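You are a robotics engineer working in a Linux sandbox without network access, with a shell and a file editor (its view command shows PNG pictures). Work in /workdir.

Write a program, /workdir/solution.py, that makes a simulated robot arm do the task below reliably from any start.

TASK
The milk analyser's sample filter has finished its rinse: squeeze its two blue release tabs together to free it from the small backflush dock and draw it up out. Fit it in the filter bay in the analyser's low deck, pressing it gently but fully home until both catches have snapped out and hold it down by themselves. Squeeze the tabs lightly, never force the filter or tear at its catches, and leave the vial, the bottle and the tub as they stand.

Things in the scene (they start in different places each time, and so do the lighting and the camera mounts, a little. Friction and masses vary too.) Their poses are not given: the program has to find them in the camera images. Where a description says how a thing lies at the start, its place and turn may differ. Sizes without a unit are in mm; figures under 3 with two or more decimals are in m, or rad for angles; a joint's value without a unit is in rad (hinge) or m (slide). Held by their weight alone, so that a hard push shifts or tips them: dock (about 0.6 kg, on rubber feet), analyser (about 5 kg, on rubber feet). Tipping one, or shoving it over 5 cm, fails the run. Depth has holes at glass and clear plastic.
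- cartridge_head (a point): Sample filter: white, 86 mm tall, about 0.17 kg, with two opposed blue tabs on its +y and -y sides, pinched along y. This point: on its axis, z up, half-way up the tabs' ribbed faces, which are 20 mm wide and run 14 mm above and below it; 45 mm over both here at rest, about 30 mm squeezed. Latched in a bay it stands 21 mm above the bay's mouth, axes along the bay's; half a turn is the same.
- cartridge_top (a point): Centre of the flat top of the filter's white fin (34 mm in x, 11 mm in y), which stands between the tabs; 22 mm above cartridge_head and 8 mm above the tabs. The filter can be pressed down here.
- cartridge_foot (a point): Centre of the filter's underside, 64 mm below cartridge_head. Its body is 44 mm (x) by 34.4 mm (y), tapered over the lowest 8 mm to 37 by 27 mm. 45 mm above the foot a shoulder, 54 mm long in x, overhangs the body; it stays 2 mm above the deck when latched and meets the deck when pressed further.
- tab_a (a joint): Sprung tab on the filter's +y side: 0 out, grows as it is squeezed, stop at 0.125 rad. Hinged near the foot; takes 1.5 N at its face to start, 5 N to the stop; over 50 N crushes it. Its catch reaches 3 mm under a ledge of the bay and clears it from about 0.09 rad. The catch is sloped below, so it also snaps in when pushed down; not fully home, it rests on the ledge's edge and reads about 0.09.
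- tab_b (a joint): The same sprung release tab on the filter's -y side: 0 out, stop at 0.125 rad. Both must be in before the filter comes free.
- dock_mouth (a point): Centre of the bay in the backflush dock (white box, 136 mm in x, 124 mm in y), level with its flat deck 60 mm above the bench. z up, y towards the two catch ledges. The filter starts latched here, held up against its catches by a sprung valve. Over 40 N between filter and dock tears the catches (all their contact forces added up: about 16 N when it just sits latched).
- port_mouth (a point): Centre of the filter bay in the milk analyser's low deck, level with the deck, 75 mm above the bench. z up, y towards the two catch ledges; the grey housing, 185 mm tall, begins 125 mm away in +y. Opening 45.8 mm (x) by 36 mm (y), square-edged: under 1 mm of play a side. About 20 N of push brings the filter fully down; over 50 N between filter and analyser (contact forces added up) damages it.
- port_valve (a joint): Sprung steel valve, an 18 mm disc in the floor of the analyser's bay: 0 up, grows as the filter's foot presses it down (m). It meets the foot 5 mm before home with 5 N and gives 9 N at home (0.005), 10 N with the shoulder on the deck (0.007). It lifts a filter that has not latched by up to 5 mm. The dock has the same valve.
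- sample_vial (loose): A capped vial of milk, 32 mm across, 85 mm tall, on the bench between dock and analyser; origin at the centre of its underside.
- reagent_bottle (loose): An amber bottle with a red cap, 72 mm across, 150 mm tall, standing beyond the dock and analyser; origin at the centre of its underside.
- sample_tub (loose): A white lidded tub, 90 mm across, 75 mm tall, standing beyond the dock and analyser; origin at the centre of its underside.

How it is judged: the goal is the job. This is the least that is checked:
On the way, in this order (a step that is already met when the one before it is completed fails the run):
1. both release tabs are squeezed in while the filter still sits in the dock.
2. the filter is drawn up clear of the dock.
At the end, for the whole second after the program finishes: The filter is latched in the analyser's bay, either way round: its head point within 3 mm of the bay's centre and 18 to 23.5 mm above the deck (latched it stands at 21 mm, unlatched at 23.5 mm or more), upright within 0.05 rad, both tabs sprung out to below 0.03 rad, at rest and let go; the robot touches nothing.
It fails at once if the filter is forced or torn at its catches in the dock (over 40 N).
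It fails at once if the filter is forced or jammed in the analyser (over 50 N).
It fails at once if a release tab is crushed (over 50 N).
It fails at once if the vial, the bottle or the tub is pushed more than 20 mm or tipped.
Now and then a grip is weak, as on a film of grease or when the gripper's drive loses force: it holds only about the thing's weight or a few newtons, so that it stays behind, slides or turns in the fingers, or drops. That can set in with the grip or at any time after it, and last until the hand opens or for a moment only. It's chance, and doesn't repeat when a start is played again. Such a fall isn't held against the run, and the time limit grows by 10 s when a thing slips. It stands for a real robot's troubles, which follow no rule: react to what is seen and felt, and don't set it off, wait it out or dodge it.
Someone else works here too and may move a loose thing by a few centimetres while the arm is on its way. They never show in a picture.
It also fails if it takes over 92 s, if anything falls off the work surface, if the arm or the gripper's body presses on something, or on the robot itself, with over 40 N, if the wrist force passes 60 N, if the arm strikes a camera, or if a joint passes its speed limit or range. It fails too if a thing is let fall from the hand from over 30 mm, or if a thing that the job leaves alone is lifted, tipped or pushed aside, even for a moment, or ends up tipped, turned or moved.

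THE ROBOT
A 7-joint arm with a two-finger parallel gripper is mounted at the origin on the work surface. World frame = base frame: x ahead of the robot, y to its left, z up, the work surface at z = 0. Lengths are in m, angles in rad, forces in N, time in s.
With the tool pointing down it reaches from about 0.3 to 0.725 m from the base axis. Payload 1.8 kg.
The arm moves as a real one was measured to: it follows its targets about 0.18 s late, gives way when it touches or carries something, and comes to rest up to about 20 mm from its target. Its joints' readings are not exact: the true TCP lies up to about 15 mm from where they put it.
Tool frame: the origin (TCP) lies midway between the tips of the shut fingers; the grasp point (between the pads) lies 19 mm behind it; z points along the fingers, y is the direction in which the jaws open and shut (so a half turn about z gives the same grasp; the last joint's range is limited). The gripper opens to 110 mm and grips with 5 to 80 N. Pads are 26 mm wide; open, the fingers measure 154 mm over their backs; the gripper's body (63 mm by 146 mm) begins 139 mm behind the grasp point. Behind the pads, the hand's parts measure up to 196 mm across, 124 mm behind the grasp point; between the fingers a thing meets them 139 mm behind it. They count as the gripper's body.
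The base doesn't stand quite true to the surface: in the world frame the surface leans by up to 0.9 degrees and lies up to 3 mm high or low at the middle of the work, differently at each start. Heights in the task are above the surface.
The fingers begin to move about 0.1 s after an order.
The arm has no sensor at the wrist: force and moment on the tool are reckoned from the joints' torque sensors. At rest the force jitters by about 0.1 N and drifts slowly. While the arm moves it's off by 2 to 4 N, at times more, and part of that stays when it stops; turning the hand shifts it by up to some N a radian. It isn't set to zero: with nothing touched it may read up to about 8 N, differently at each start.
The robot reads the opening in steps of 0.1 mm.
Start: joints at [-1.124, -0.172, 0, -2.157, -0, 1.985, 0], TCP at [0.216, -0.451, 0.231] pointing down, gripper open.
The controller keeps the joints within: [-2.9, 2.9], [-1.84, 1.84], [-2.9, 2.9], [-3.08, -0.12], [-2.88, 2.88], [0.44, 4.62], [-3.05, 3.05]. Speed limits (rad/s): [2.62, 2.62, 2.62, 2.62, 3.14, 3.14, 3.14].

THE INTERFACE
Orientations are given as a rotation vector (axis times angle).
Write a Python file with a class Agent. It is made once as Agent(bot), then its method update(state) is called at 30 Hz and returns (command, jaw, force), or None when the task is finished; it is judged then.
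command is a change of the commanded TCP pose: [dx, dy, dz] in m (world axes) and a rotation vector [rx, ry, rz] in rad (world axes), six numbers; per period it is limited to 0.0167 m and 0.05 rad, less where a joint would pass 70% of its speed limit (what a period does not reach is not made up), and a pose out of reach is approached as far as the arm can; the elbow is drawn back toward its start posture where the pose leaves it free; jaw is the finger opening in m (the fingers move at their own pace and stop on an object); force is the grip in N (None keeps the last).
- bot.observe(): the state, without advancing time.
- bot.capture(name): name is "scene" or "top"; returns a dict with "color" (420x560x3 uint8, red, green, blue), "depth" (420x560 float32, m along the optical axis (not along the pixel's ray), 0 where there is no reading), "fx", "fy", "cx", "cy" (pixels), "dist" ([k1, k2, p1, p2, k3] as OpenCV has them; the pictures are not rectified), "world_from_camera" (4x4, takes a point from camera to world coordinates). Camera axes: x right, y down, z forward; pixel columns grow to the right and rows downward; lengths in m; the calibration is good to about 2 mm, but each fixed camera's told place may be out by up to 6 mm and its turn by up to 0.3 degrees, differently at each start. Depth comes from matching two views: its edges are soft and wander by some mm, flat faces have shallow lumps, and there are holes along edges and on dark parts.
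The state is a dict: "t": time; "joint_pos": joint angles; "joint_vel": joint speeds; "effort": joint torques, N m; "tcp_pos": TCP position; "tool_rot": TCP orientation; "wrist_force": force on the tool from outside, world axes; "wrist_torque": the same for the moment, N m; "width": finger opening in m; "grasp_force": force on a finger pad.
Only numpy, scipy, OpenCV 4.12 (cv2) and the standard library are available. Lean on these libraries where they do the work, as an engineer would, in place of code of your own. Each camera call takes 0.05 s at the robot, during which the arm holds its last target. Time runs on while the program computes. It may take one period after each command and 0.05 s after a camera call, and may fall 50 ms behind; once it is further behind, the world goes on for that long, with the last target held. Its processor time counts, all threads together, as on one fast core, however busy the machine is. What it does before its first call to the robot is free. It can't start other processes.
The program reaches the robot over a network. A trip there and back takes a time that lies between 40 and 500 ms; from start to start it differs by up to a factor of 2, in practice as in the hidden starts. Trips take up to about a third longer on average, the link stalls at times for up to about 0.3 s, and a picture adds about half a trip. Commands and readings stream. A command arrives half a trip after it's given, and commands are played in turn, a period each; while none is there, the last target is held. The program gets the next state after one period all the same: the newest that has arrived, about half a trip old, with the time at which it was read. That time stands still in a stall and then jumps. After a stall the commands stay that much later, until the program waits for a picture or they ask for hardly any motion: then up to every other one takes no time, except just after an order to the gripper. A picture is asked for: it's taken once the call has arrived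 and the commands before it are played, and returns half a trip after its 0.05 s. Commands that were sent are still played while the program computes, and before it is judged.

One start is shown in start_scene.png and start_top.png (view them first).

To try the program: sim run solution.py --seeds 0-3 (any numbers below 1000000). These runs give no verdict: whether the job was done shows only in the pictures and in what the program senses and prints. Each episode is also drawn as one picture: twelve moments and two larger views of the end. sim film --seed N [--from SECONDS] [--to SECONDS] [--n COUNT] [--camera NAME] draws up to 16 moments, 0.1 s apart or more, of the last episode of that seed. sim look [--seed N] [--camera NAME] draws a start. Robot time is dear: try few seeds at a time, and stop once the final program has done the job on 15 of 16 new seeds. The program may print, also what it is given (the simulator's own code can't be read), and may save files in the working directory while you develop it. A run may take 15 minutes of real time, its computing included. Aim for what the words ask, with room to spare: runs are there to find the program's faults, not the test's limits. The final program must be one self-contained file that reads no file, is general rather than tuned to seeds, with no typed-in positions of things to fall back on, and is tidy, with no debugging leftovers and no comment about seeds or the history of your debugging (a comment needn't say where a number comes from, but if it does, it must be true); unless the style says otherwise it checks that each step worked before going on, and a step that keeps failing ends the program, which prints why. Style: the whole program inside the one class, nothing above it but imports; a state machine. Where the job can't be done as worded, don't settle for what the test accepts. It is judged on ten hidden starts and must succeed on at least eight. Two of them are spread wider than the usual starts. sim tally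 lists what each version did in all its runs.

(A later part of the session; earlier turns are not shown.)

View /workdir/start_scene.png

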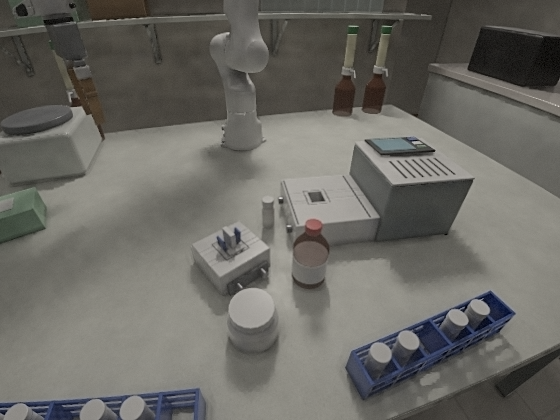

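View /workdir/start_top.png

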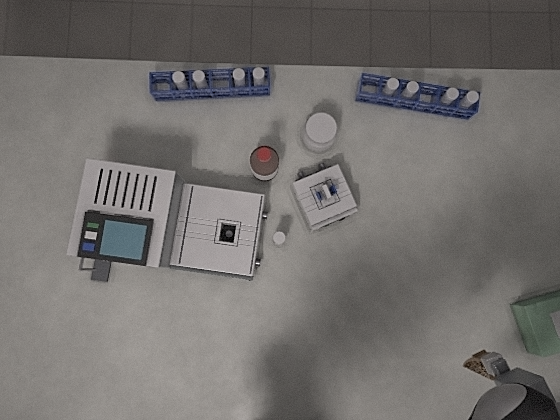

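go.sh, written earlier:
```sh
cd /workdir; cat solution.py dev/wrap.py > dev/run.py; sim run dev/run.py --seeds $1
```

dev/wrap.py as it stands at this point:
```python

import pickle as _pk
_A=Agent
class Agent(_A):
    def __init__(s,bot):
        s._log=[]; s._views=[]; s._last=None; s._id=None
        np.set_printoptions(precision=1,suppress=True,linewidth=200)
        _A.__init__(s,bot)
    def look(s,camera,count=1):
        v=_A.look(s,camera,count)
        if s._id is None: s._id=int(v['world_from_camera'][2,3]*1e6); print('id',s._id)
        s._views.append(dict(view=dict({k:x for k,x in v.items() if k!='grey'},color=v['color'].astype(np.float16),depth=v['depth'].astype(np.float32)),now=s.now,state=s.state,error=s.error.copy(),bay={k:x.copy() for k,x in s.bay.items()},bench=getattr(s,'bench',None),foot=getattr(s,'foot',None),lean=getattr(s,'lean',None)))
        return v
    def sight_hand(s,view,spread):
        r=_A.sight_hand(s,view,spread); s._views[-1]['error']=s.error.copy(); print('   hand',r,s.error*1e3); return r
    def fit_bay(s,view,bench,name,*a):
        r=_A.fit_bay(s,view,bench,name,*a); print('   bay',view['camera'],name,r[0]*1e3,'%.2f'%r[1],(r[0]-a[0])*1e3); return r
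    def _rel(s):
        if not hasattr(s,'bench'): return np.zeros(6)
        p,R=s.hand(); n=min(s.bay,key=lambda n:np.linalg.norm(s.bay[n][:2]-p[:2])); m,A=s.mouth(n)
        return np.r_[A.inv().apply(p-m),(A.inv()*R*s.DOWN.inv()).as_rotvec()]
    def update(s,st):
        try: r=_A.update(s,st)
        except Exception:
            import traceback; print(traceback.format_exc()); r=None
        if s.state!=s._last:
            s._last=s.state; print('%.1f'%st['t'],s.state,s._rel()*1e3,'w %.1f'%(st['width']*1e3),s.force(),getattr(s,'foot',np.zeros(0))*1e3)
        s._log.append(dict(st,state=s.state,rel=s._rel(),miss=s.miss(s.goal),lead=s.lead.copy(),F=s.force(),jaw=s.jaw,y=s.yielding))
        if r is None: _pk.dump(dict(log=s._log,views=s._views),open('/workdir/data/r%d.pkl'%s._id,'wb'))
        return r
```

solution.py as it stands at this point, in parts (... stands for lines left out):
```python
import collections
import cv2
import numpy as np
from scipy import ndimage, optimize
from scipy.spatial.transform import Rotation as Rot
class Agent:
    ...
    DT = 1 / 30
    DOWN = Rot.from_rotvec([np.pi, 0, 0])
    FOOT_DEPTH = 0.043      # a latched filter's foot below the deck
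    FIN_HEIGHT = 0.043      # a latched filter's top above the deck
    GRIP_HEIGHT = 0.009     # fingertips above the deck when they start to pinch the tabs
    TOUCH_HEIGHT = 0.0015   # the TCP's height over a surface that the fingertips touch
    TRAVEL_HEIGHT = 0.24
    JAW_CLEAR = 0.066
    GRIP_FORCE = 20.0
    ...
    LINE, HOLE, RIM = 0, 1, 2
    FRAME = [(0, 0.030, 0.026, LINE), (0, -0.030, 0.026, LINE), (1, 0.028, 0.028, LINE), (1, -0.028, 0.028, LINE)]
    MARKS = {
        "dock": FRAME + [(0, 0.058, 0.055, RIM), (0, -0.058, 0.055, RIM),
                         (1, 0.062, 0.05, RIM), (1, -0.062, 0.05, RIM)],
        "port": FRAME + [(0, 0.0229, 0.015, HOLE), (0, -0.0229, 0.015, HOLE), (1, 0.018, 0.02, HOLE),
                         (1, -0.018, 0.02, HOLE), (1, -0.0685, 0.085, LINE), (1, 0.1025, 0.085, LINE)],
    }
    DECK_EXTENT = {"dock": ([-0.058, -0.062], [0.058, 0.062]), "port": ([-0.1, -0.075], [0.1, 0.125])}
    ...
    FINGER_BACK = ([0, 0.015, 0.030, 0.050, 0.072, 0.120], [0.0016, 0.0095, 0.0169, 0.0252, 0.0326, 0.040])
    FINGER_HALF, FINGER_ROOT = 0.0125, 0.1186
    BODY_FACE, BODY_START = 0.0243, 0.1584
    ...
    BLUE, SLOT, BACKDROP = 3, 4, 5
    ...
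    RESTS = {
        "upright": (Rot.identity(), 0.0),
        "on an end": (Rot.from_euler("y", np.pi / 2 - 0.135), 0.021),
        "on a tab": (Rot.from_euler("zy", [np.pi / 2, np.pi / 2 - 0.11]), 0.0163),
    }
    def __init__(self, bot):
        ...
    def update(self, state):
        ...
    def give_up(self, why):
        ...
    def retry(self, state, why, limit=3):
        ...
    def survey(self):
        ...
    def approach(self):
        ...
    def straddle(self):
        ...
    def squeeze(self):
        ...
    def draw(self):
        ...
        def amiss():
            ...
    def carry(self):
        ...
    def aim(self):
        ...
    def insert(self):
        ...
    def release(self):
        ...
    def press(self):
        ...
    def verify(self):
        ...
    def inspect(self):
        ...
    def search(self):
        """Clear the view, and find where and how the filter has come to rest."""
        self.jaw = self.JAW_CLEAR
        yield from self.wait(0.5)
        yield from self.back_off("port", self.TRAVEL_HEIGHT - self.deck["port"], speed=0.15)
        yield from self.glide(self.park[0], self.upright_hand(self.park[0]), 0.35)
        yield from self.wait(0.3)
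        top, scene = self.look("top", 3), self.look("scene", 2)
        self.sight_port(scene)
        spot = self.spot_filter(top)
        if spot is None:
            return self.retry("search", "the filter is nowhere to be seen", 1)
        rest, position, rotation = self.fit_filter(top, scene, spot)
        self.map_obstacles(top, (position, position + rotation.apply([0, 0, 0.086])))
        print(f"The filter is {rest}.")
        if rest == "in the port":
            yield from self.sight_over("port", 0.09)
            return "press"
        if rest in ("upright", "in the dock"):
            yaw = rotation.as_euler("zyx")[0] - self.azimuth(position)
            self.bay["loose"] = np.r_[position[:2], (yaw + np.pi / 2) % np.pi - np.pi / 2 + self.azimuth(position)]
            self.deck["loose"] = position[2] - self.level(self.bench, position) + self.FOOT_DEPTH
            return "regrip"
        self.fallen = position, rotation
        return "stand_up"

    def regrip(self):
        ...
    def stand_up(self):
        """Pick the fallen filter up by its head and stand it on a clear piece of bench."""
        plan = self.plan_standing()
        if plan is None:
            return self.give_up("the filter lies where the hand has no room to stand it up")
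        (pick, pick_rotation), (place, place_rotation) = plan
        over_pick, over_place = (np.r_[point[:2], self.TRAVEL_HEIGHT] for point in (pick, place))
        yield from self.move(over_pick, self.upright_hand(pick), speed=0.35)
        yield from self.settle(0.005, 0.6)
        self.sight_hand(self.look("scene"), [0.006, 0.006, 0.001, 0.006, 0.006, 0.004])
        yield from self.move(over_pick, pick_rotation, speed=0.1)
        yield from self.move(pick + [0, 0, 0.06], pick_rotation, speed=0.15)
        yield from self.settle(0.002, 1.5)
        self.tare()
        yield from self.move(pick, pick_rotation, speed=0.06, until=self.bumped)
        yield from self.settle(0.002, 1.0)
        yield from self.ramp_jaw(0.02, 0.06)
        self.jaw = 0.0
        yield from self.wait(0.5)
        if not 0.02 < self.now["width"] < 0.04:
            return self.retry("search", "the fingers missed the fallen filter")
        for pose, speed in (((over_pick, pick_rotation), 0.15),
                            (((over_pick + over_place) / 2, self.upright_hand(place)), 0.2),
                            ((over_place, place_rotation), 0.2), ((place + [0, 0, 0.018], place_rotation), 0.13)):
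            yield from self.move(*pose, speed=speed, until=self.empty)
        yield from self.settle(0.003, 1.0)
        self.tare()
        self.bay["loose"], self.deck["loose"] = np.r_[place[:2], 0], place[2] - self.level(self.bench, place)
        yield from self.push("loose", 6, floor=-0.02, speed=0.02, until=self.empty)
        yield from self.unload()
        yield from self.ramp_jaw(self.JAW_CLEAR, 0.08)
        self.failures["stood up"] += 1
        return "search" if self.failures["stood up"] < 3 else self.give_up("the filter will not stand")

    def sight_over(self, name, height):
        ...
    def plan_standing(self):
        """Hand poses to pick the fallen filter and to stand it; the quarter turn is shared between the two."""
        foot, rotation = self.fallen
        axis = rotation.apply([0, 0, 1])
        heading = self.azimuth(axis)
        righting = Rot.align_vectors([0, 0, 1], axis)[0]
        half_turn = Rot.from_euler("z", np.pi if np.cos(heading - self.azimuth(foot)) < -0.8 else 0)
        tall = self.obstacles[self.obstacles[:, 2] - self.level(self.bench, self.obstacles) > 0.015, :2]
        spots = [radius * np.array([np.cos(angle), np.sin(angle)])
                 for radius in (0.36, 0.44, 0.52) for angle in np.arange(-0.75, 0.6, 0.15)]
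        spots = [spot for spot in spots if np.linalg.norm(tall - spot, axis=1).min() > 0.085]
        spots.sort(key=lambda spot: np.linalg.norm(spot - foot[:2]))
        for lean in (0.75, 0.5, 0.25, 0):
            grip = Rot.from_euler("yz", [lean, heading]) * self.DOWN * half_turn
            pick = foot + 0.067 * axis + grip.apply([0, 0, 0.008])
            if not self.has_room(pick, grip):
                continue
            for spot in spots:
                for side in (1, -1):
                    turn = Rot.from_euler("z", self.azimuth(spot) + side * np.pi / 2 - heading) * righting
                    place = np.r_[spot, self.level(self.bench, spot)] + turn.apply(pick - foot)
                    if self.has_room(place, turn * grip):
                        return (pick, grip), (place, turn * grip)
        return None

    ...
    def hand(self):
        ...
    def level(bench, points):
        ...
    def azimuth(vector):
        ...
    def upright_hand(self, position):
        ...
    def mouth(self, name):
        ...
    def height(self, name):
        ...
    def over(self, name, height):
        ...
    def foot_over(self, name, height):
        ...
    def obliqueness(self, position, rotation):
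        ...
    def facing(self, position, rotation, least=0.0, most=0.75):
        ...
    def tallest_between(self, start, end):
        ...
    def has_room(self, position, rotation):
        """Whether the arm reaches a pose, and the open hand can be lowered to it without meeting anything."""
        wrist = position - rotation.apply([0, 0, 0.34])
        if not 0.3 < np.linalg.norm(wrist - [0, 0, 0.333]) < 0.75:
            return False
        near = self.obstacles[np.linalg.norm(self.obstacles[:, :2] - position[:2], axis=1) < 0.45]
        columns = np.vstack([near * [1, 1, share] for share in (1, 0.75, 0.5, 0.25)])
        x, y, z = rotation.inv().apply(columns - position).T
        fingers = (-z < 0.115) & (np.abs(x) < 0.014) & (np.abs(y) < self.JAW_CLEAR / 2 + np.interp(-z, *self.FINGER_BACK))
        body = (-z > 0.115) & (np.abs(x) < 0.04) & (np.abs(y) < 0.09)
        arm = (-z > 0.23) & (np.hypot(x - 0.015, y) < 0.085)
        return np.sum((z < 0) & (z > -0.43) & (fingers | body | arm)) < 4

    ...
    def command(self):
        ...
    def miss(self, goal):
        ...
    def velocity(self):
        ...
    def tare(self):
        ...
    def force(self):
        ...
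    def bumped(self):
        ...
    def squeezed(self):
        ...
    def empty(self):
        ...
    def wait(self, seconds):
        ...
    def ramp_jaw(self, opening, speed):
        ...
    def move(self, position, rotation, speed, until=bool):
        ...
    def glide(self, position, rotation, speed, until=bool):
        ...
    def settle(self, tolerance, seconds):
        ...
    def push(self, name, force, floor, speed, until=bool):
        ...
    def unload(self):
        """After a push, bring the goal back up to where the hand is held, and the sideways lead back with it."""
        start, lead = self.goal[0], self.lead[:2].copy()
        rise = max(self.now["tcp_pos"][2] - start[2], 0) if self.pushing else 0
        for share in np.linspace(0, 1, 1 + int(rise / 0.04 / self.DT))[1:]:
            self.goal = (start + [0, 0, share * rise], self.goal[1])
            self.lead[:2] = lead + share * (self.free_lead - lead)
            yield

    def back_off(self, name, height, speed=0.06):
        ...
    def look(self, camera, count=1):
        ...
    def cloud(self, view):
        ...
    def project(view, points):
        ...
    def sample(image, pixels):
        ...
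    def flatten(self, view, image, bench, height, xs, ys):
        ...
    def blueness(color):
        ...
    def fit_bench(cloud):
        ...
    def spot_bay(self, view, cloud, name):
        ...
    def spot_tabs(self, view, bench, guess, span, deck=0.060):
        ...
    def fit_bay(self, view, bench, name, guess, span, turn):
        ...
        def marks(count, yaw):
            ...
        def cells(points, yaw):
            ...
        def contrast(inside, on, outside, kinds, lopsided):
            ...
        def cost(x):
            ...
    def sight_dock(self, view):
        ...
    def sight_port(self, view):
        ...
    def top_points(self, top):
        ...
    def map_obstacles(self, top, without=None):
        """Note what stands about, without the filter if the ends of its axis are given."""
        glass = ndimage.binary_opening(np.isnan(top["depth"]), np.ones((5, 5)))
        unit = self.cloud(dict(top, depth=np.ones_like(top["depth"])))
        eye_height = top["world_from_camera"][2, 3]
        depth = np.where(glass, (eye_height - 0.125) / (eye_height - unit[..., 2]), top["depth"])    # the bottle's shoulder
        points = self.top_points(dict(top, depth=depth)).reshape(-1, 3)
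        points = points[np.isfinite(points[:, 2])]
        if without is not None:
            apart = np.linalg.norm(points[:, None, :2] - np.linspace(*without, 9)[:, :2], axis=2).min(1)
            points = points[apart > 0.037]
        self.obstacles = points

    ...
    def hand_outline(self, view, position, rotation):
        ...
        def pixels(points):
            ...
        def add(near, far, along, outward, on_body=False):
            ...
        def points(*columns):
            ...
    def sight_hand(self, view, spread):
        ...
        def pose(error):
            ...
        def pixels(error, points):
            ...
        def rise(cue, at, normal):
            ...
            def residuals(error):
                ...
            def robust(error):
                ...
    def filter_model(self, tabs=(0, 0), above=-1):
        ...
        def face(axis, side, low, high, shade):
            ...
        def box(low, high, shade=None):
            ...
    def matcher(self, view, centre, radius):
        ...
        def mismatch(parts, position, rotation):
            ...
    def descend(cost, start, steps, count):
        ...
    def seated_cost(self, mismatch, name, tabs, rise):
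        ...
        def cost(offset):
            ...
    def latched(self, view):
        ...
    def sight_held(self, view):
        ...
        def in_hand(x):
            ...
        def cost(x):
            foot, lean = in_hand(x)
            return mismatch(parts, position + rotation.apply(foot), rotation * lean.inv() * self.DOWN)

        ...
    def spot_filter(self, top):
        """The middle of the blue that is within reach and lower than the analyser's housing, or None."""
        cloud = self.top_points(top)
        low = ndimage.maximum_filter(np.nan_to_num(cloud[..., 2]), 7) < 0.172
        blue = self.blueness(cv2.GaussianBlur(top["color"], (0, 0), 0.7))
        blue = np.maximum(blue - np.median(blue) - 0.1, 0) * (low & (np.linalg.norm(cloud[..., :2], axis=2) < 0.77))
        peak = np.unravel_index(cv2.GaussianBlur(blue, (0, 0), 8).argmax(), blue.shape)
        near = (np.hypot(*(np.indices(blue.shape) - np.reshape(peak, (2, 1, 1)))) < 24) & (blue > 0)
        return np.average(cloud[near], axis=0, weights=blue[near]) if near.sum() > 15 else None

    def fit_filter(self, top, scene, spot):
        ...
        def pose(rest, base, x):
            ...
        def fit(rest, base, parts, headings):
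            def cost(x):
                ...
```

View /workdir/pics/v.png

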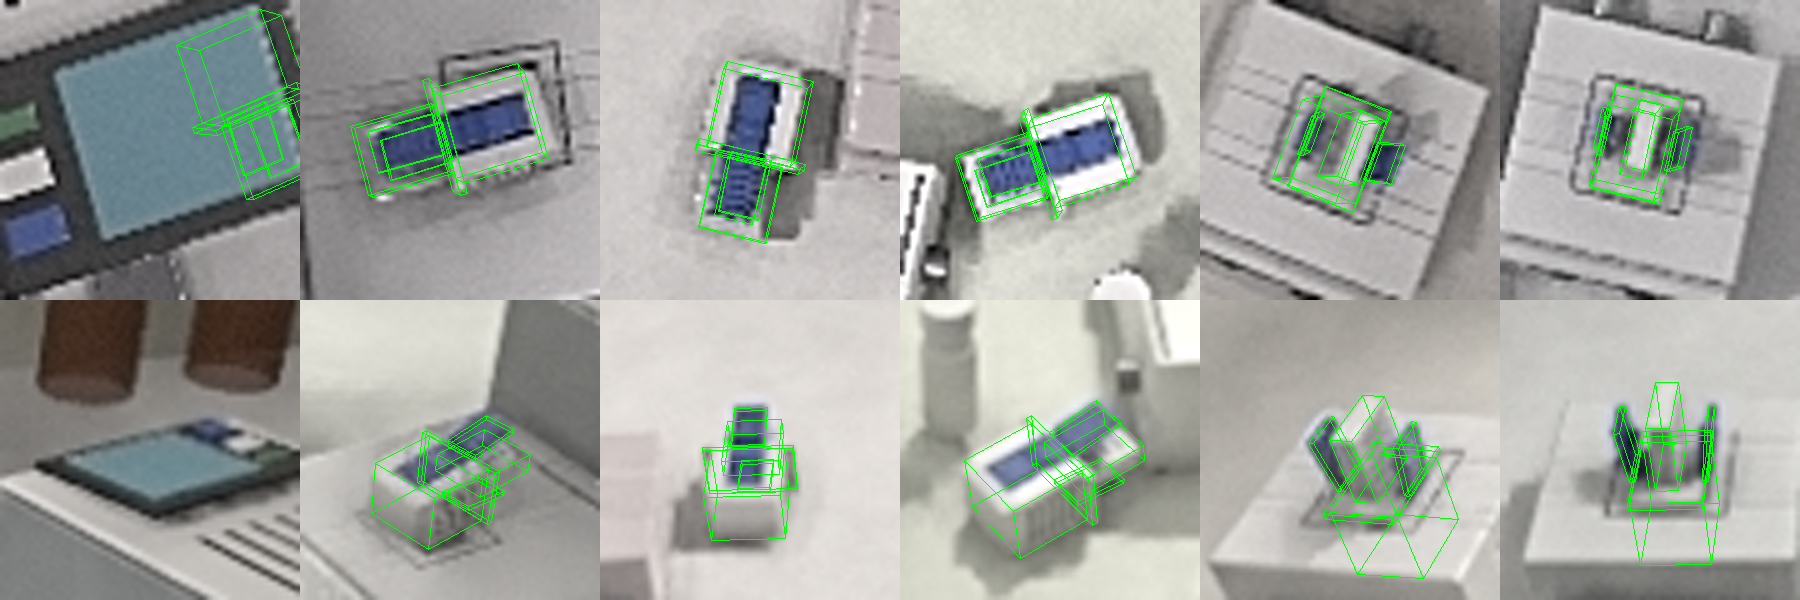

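```bash
cd /workdir; python3 - <<'E'
s=open('solution.py').read()
def rep(a,b):
    global s
    assert a in s,a
    s=s.replace(a,b)
rep('''is within reach and lower than the analyser's housing, or None."""''','''is within reach and not on the analyser's housing, or None."""''')
rep('''        low = ndimage.maximum_filter(np.nan_to_num(cloud[..., 2]), 7) < 0.172
''','''        mouth, axes = self.mouth("port")
        x, y, z = np.moveaxis((cloud - mouth) @ axes.as_matrix(), 2, 0)
        possible = (np.linalg.norm(cloud[..., :2], axis=2) < 0.77) & ~((np.abs(x) < 0.16) & (y > 0.12) & (z > 0.05))
''')
rep("* (low & (np.linalg.norm(cloud[..., :2], axis=2) < 0.77))","* possible")
rep("points = points[apart > 0.037]","points = points[(apart > 0.037) | (points[:, 2] > without[1][2] + 0.028)]")
rep("(np.abs(y) < self.JAW_CLEAR / 2 +","(np.abs(y) < self.jaw / 2 +")
rep("        self.fallen = position, rotation\n","        self.fallen = position, rotation\n        self.jaw = 0.050 if rest == \"on a tab\" else 0.062    # across the fin, or across the tabs\n")
rep("foot + 0.067 * axis","foot + 0.069 * axis")
rep('''        yield from self.push("loose", 6, floor=-0.02, speed=0.02, until=self.empty)
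        yield from self.unload()
        yield from self.ramp_jaw(self.JAW_CLEAR, 0.08)''','''        yield from self.push("loose", 6, floor=-0.02, speed=0.02, until=self.empty)
        yield from self.unload()
        yield from self.ramp_jaw(0.060, 0.08)''')
rep('''            return mismatch(parts, position + rotation.apply(foot), rotation * lean.inv() * self.DOWN)
''','''            unlikely = 15 * np.log1p((x[2] / 0.03) ** 2)
            return mismatch(parts, position + rotation.apply(foot), rotation * lean.inv() * self.DOWN) + unlikely
''')
rep('''        rise = max(self.now["tcp_pos"][2] - start[2], 0) if self.pushing else 0
''','''        rise = max(self.now["tcp_pos"][2] - start[2], 0) if self.pushing else 0
''')
open('solution.py','w').write(s)
s=open('dev/wrap.py').read()
s=s.replace("if not hasattr(s,'bench'): return","if s.bench is None or 'port' not in s.bay: return").replace("getattr(s,'foot',np.zeros(0))*1e3","'' if s.foot is None else s.foot*1e3")
s=s.replace("        if s.state!=s._last:","        if r is not None: r=s._fault(r)\n        if s.state!=s._last:").replace("    def _rel(s):","""    _hit=None
    def _fault(s,r):
        f=globals().get('FAULT'); t=s.now['t']
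        if f and s._hit is None:
            h=s._rel()
            if f=='carry' and s.state=='carry' and np.linalg.norm(s.hand()[0][:2]-s.bay['dock'][:2])>FRAC*np.linalg.norm((s.bay['port']-s.bay['dock'])[:2]): s._hit=t
            if f=='dock' and s.state=='draw': s._hit=t
            if f=='port' and s.state=='aim' and h[2]<.068: s._hit=t
            if f=='miss' and s.state=='aim': s._hit=-9; s.foot=s.foot+[.008,0,0]
        if s._hit is not None and t<s._hit+(1.3 if f=='dock' else .5): r=(r[0],.06,r[2])
        return r
    def _rel(s):""")
open('dev/wrap.py','w').write(s)
E
python3 dev/a10.py | head -12; cat > dev/fault.sh <<'E'
cd /workdir; (cat solution.py dev/wrap.py; echo "FAULT='$1';FRAC=${3:-0}") > dev/f_$1$3.py; sim run dev/f_$1$3.py --seeds $2 | grep -v "bay top\|survey\|hand True"
E
bash dev/go.sh 14 | grep -v "bay top\|survey"; bash dev/fault.sh dock 34; bash dev/fault.sh port 35;  bash dev/fault.sh miss 36
```

```text
1216122 True
[331.5 -153.5  15.5] on an end [374.6 -198.0  15.3] 1.2 s
  plan None 1.6 s
1242989 True
[467.2 238.0 117.2] on a tab [480.6 200.3  95.5] 1.6 s
  plan [(array([459.7, 263.5,  95.3]), array([  0.1,  -0.2,  -1.0])), (array([341.7, -113.5,  66.8]), array([ -0.3,  -0.9,  -0.4]))] 2.2 s
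1228746 True
[395.3 -79.7  37.0] on a tab [435.1 -93.8  17.1] 1.3 s
  plan None 2.7 s
1220796 True
[584.4  12.4  37.2] on a tab [597.3 -25.8  16.5] 1.3 s
  plan None 2.4 s
seed 14: ran (42.52 s, 0.7 s of it while the program computed)
  peaks (forces smoothed over 0.04 s; joint_speed as a share of its limit): {'wrist_N': 15.91, 'joint_speed': 0.27}
  printed:
    id 1235641
       bay scene port [588.9 295.6 136.4] 1.64 [ 1.5 -3.9 -5.4]
    0.0 approach [ -507.6   -88.9   171.8    -0.3    12.1 -1486.9] w 110.5 [0. 0. 0.] 
       bay scene dock [ 659.8 -189.9  365.6] 1.16 [ 1.1 -0.9  2.8]
       hand True [-6.1  8.6 -8.2 22.7  9.5  4.8]
    4.8 straddle [ 1.1 10.4 76.5 21.3  1.4  6.4] w 66.0 [ 0.4  1.  -1. ] 
       bay scene dock [ 659.9 -189.8  365.2] 1.18 [ 0.9 -0.8  2.4]
       hand True [-7.6  8.1 -5.9 19.  10.4  3.8]
    12.7 squeeze [-2.5  0.9  9.7 -4.7  2.2 -0. ] w 66.0 [-0.1 -0.   0.1] 
    14.4 draw [-2.1 -0.8 15.3 -7.   0.7 -0.5] w 26.8 [-0.4  1.   0.5] [ 2.2 -0.  52.6]
    16.3 carry [-3.2  0.2 61.3 -3.3  6.9 -1. ] w 26.8 [-0.6 -1.8 -1.7] [ 2.2 -0.  52.6]
    19.9 aim [ -9.9  -5.5 114.5  24.8   5.7 -84.4] w 26.8 [-0.8 -0.2 -1.1] [ 2.2 -0.  52.6]
       bay scene port [588.9 295.6 138.2] 1.51 [ 0.  -0.1  1.8]
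       hand True [-13.    0.7  -4.6   5.3  30.8   4.8]
       hand True [-13.    0.3  -4.5   4.4  32.7   5. ]
    26.4 insert [-2.5 -1.  61.6 -1.3 -1.1 -0.4] w 26.8 [ 0.1 -0.3 -0.1] [ 2.2 -0.  52.6]
    29.6 release [-4.9  0.3 16.   0.1  3.4  0.7] w 26.8 [-1.5 -0.8  2.3] [ 2.2 -0.  52.6]
    31.8 press [  1.7  -0.5  62.8   6.7 -21.9  -0.9] w 66.0 [0.3 0.2 1.6] [ 2.2 -0.  52.6]
    40.2 verify [ 1.9 -0.6 87.9 -0.7 -1.1 -1.4] w 2.0 [-1.5 -0.8  2.7] [ 2.2 -0.  52.6]
    The filter is latched in the analyser.
    40.6 None [ 0.9  0.4 98.2 -1.  -1.4  0.4] w 2.0 [0.7 1.  2.2] [ 2.2 -0.  52.6]
seed 14 drawn, picture: /workdir/pics/film_28_14.png
1 run
seed 34: ran (59.4 s, 1.52 s of it while the program computed)
  peaks (forces smoothed over 0.04 s; joint_speed as a share of its limit): {'wrist_N': 17.68, 'joint_speed': 0.16}
  printed:
    id 1245093
       bay scene port [569.  159.4 207.8] 1.74 [0.8 3.2 0.5]
    0.0 approach [ -314.   -188.1   171.      0.3    -2.1 -1275.5] w 110.5 [0. 0. 0.] 
       bay scene dock [ 501.1 -212.6  158.3] 1.02 [3.1 0.  6.8]
    4.8 straddle [-4.4  4.4 80.6 27.8 -2.6 -6. ] w 66.0 [ 1.2 -0.2 -1.9] 
       bay scene dock [ 501.1 -212.5  160.2] 1.01 [3.3 0.  8.7]
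    12.3 squeeze [-4.5 -1.5  9.7 -5.9  5.6 -2. ] w 66.0 [-0.2 -0.4 -0.3] 
    14.1 draw [-4.1 -1.2 15.  -7.3  6.2 -0.6] w 26.9 [-1.3  2.5  1.7] [ 4.5 -0.  52.7]
    In 'draw', the filter did not come up with the hand; going to 'search'.
    14.3 search [-4.1 -1.  15.  -7.3  6.2 -0.5] w 38.6 [-1.3  1.   1.1] [ 4.5 -0.  52.7]
       bay scene port [569.1 159.4 207.7] 1.74 [ 0.   0.  -0.1]
    The filter is in the dock.
    18.2 regrip [ -323.7  -181.5   167.6    26.9    16.8 -1277.9] w 66.0 [-1.1 -0.6  1. ] [ 4.5 -0.  52.7]
    27.7 squeeze [-0.4  0.2 10.9  1.7  0.5  8.3] w 66.0 [-0.4  0.1 -0. ] [ 4.5 -0.  52.7]
    29.5 draw [-0.3  0.  10.9 -0.   0.8  8.9] w 26.9 [-1.3  0.9  2.8] [ 0.4  0.  53.9]
    31.3 carry [  1.1  -2.1  56.  -10.6  -9.6   6.9] w 26.9 [ 0.  -2.8  0.4] [ 0.4  0.  53.9]
    34.2 aim [-21.  -30.3  94.5   6.3  -8.1  19.3] w 26.9 [-0.4 -0.8 -0. ] [ 0.4  0.  53.9]
       bay scene port [569.  159.4 208.4] 1.59 [-0.  -0.   0.7]
    42.7 insert [-3.5  0.4 60.   1.3  4.5  1.3] w 26.9 [-0.1 -0.4 -0.1] [ 0.4  0.  53.9]
    45.8 release [ 0.1 -2.3 17.5  1.3 20.1  0.7] w 26.9 [-1.3 -1.1  1.8] [ 0.4  0.  53.9]
    48.1 press [  4.2   0.7  58.5   2.2 -20.8   4.6] w 66.0 [ 2.4 -1.   0.9] [ 0.4  0.  53.9]
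    56.6 verify [ 6.6 -1.1 81.5 -0.2 -0.3 -0.2] w 2.0 [-0.8  1.6 -0.2] [ 0.4  0.  53.9]
    The filter is latched in the analyser.
    57.0 None [ 5.1 -0.  99.8 -0.7  0.5  1.4] w 2.0 [-1.6  1.9 -0.6] [ 0.4  0.  53.9]
seed 34 drawn, picture: /workdir/pics/film_29_34.png
1 run
seed 35: ran (48.48 s, 1.69 s of it while the program computed)
  peaks (forces smoothed over 0.04 s; joint_speed as a share of its limit): {'wrist_N': 19.28, 'joint_speed': 0.26}; upsets: ['analyser was moved 22 mm at 20.2 s']
  printed:
    id 1221692
       bay scene port [532.1 101.9 333.9] 1.73 [ 0.7 -3.1 -5.2]
    0.0 approach [ -354.2    30.1   172.     -3.4    -0.  -1568.4] w 110.5 [0. 0. 0.] 
       bay scene dock [ 546.8 -331.1  438.9] 1.32 [-5.3 -0.7 -5.5]
    5.4 straddle [  4.8   7.1  76.8  22.5 -11.5  -7.1] w 66.0 [0.2 2.5 0.1] 
       bay scene dock [ 546.6 -331.6  454.4] 1.30 [-5.2 -1.2 10. ]
    14.0 squeeze [-2.6  1.3  9.7 -1.3 -0.4  1.4] w 66.0 [ 0.3  0.3 -0.2] 
    15.9 draw [-2.9  0.1 15.1 -3.5  0.2  0.4] w 26.7 [-1.1  1.2  1.5] [ 2.9 -0.  52.7]
    17.8 carry [-3.1  0.5 53.3  1.6  6.5 -0.5] w 26.7 [-1.   2.2 -1.3] [ 2.9 -0.  52.7]
    21.1 aim [-13.5 -36.9 107.5   5.3  17.3  23.2] w 26.7 [ 0.3  0.4 -1.1] [ 2.9 -0.  52.7]
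       bay scene port [535.5  79.9 329.9] 1.66 [  3.4 -22.   -4. ]
    In 'insert', the filter has left the hand; going to 'search'.
    27.1 search [-2.2  0.2 60.1 -1.4  1.6  7.3] w 0.5 [-0.6  0.1  0.3] [ 2.9 -0.  52.7]
       bay scene port [534.8  79.7 333.2] 1.32 [-0.7 -0.2  3.3]
    The filter is in the port.
    36.6 press [ 0.7  0.  89.8 -4.4  6.5  1.7] w 66.0 [-0.4  2.  -0.2] [ 2.9 -0.  52.7]
    45.9 verify [ 8.5 -2.  85.1 -5.2  1.   2.5] w 2.0 [-0.9 -2.   2.4] [ 2.9 -0.  52.7]
    The filter is latched in the analyser.
    46.3 None [  4.5  -2.6 100.4  -6.2   1.7  -0.1] w 2.0 [-0.5 -1.9  0.6] [ 2.9 -0.  52.7]
seed 35 drawn, picture: /workdir/pics/film_30_35.png
1 run
seed 36: ran (40.69 s, 0.75 s of it while the program computed)
  peaks (forces smoothed over 0.04 s; joint_speed as a share of its limit): {'wrist_N': 19.78, 'joint_speed': 0.2}
  printed:
    id 1233158
       bay scene port [504.3  39.7 139. ] 1.63 [ 0.5  6.7 -6.5]
    0.0 approach [ -233.1  -293.7   166.6     7.2    -3.9 -1025.6] w 110.5 [0. 0. 0.] 
       bay scene dock [ 470.7 -173.2  -98.3] 0.92 [-4.5  1.1  0.1]
    4.2 straddle [-2.7  4.1 77.3 26.6 15.7 -5. ] w 66.0 [1.7 2.3 0.3] 
       bay scene dock [ 470.7 -173.2  -97.3] 0.92 [-4.8  1.   1.1]
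    11.6 squeeze [-3.8 -1.5 10.2 -3.3  4.7 -3. ] w 66.0 [ 0.1 -0.1 -0. ] 
    13.5 draw [-2.4 -0.9 14.5 -4.3  4.1 -1. ] w 26.7 [-0.3  0.8  2.7] [ 2.6 -0.  53.2]
    15.3 carry [-2.5 -2.5 56.  -6.8 11.7 -3.4] w 26.7 [ 0.3 -0.1 -2.7] [ 2.6 -0.  53.2]
    17.4 aim [-12.4 -46.3 110.  -13.1   9.3 -42.7] w 26.7 [-0.   0.9 -2.6] [10.6  0.  53.2]
       bay scene port [504.5  39.7 138.6] 1.61 [ 0.2  0.  -0.3]
    25.2 insert [-10.    0.2  59.7  -0.6   3.   -2. ] w 26.7 [-0.1  0.  -0.1] [10.6  0.  53.2]
    28.4 release [-7.5 -0.1 17.  -0.9  4.  -3. ] w 26.7 [ 0.2 -0.1  0.5] [10.6  0.  53.2]
    30.7 press [ -4.7  -0.7  60.2  -5.8 -16.3  -4.5] w 66.0 [0.5 0.1 2.6] [10.6  0.  53.2]
    38.0 verify [ 3.8 -1.6 83.  -5.1  0.9 -5.5] w 2.0 [-0.1  1.2 -1.9] [10.6  0.  53.2]
    The filter is latched in the analyser.
    38.4 None [ 1.7  0.3 98.8 -2.6  0.4  0.6] w 2.0 [ 0.9 -1.1 -2.7] [10.6  0.  53.2]
seed 36 drawn, picture: /workdir/pics/film_31_36.png
1 run
```

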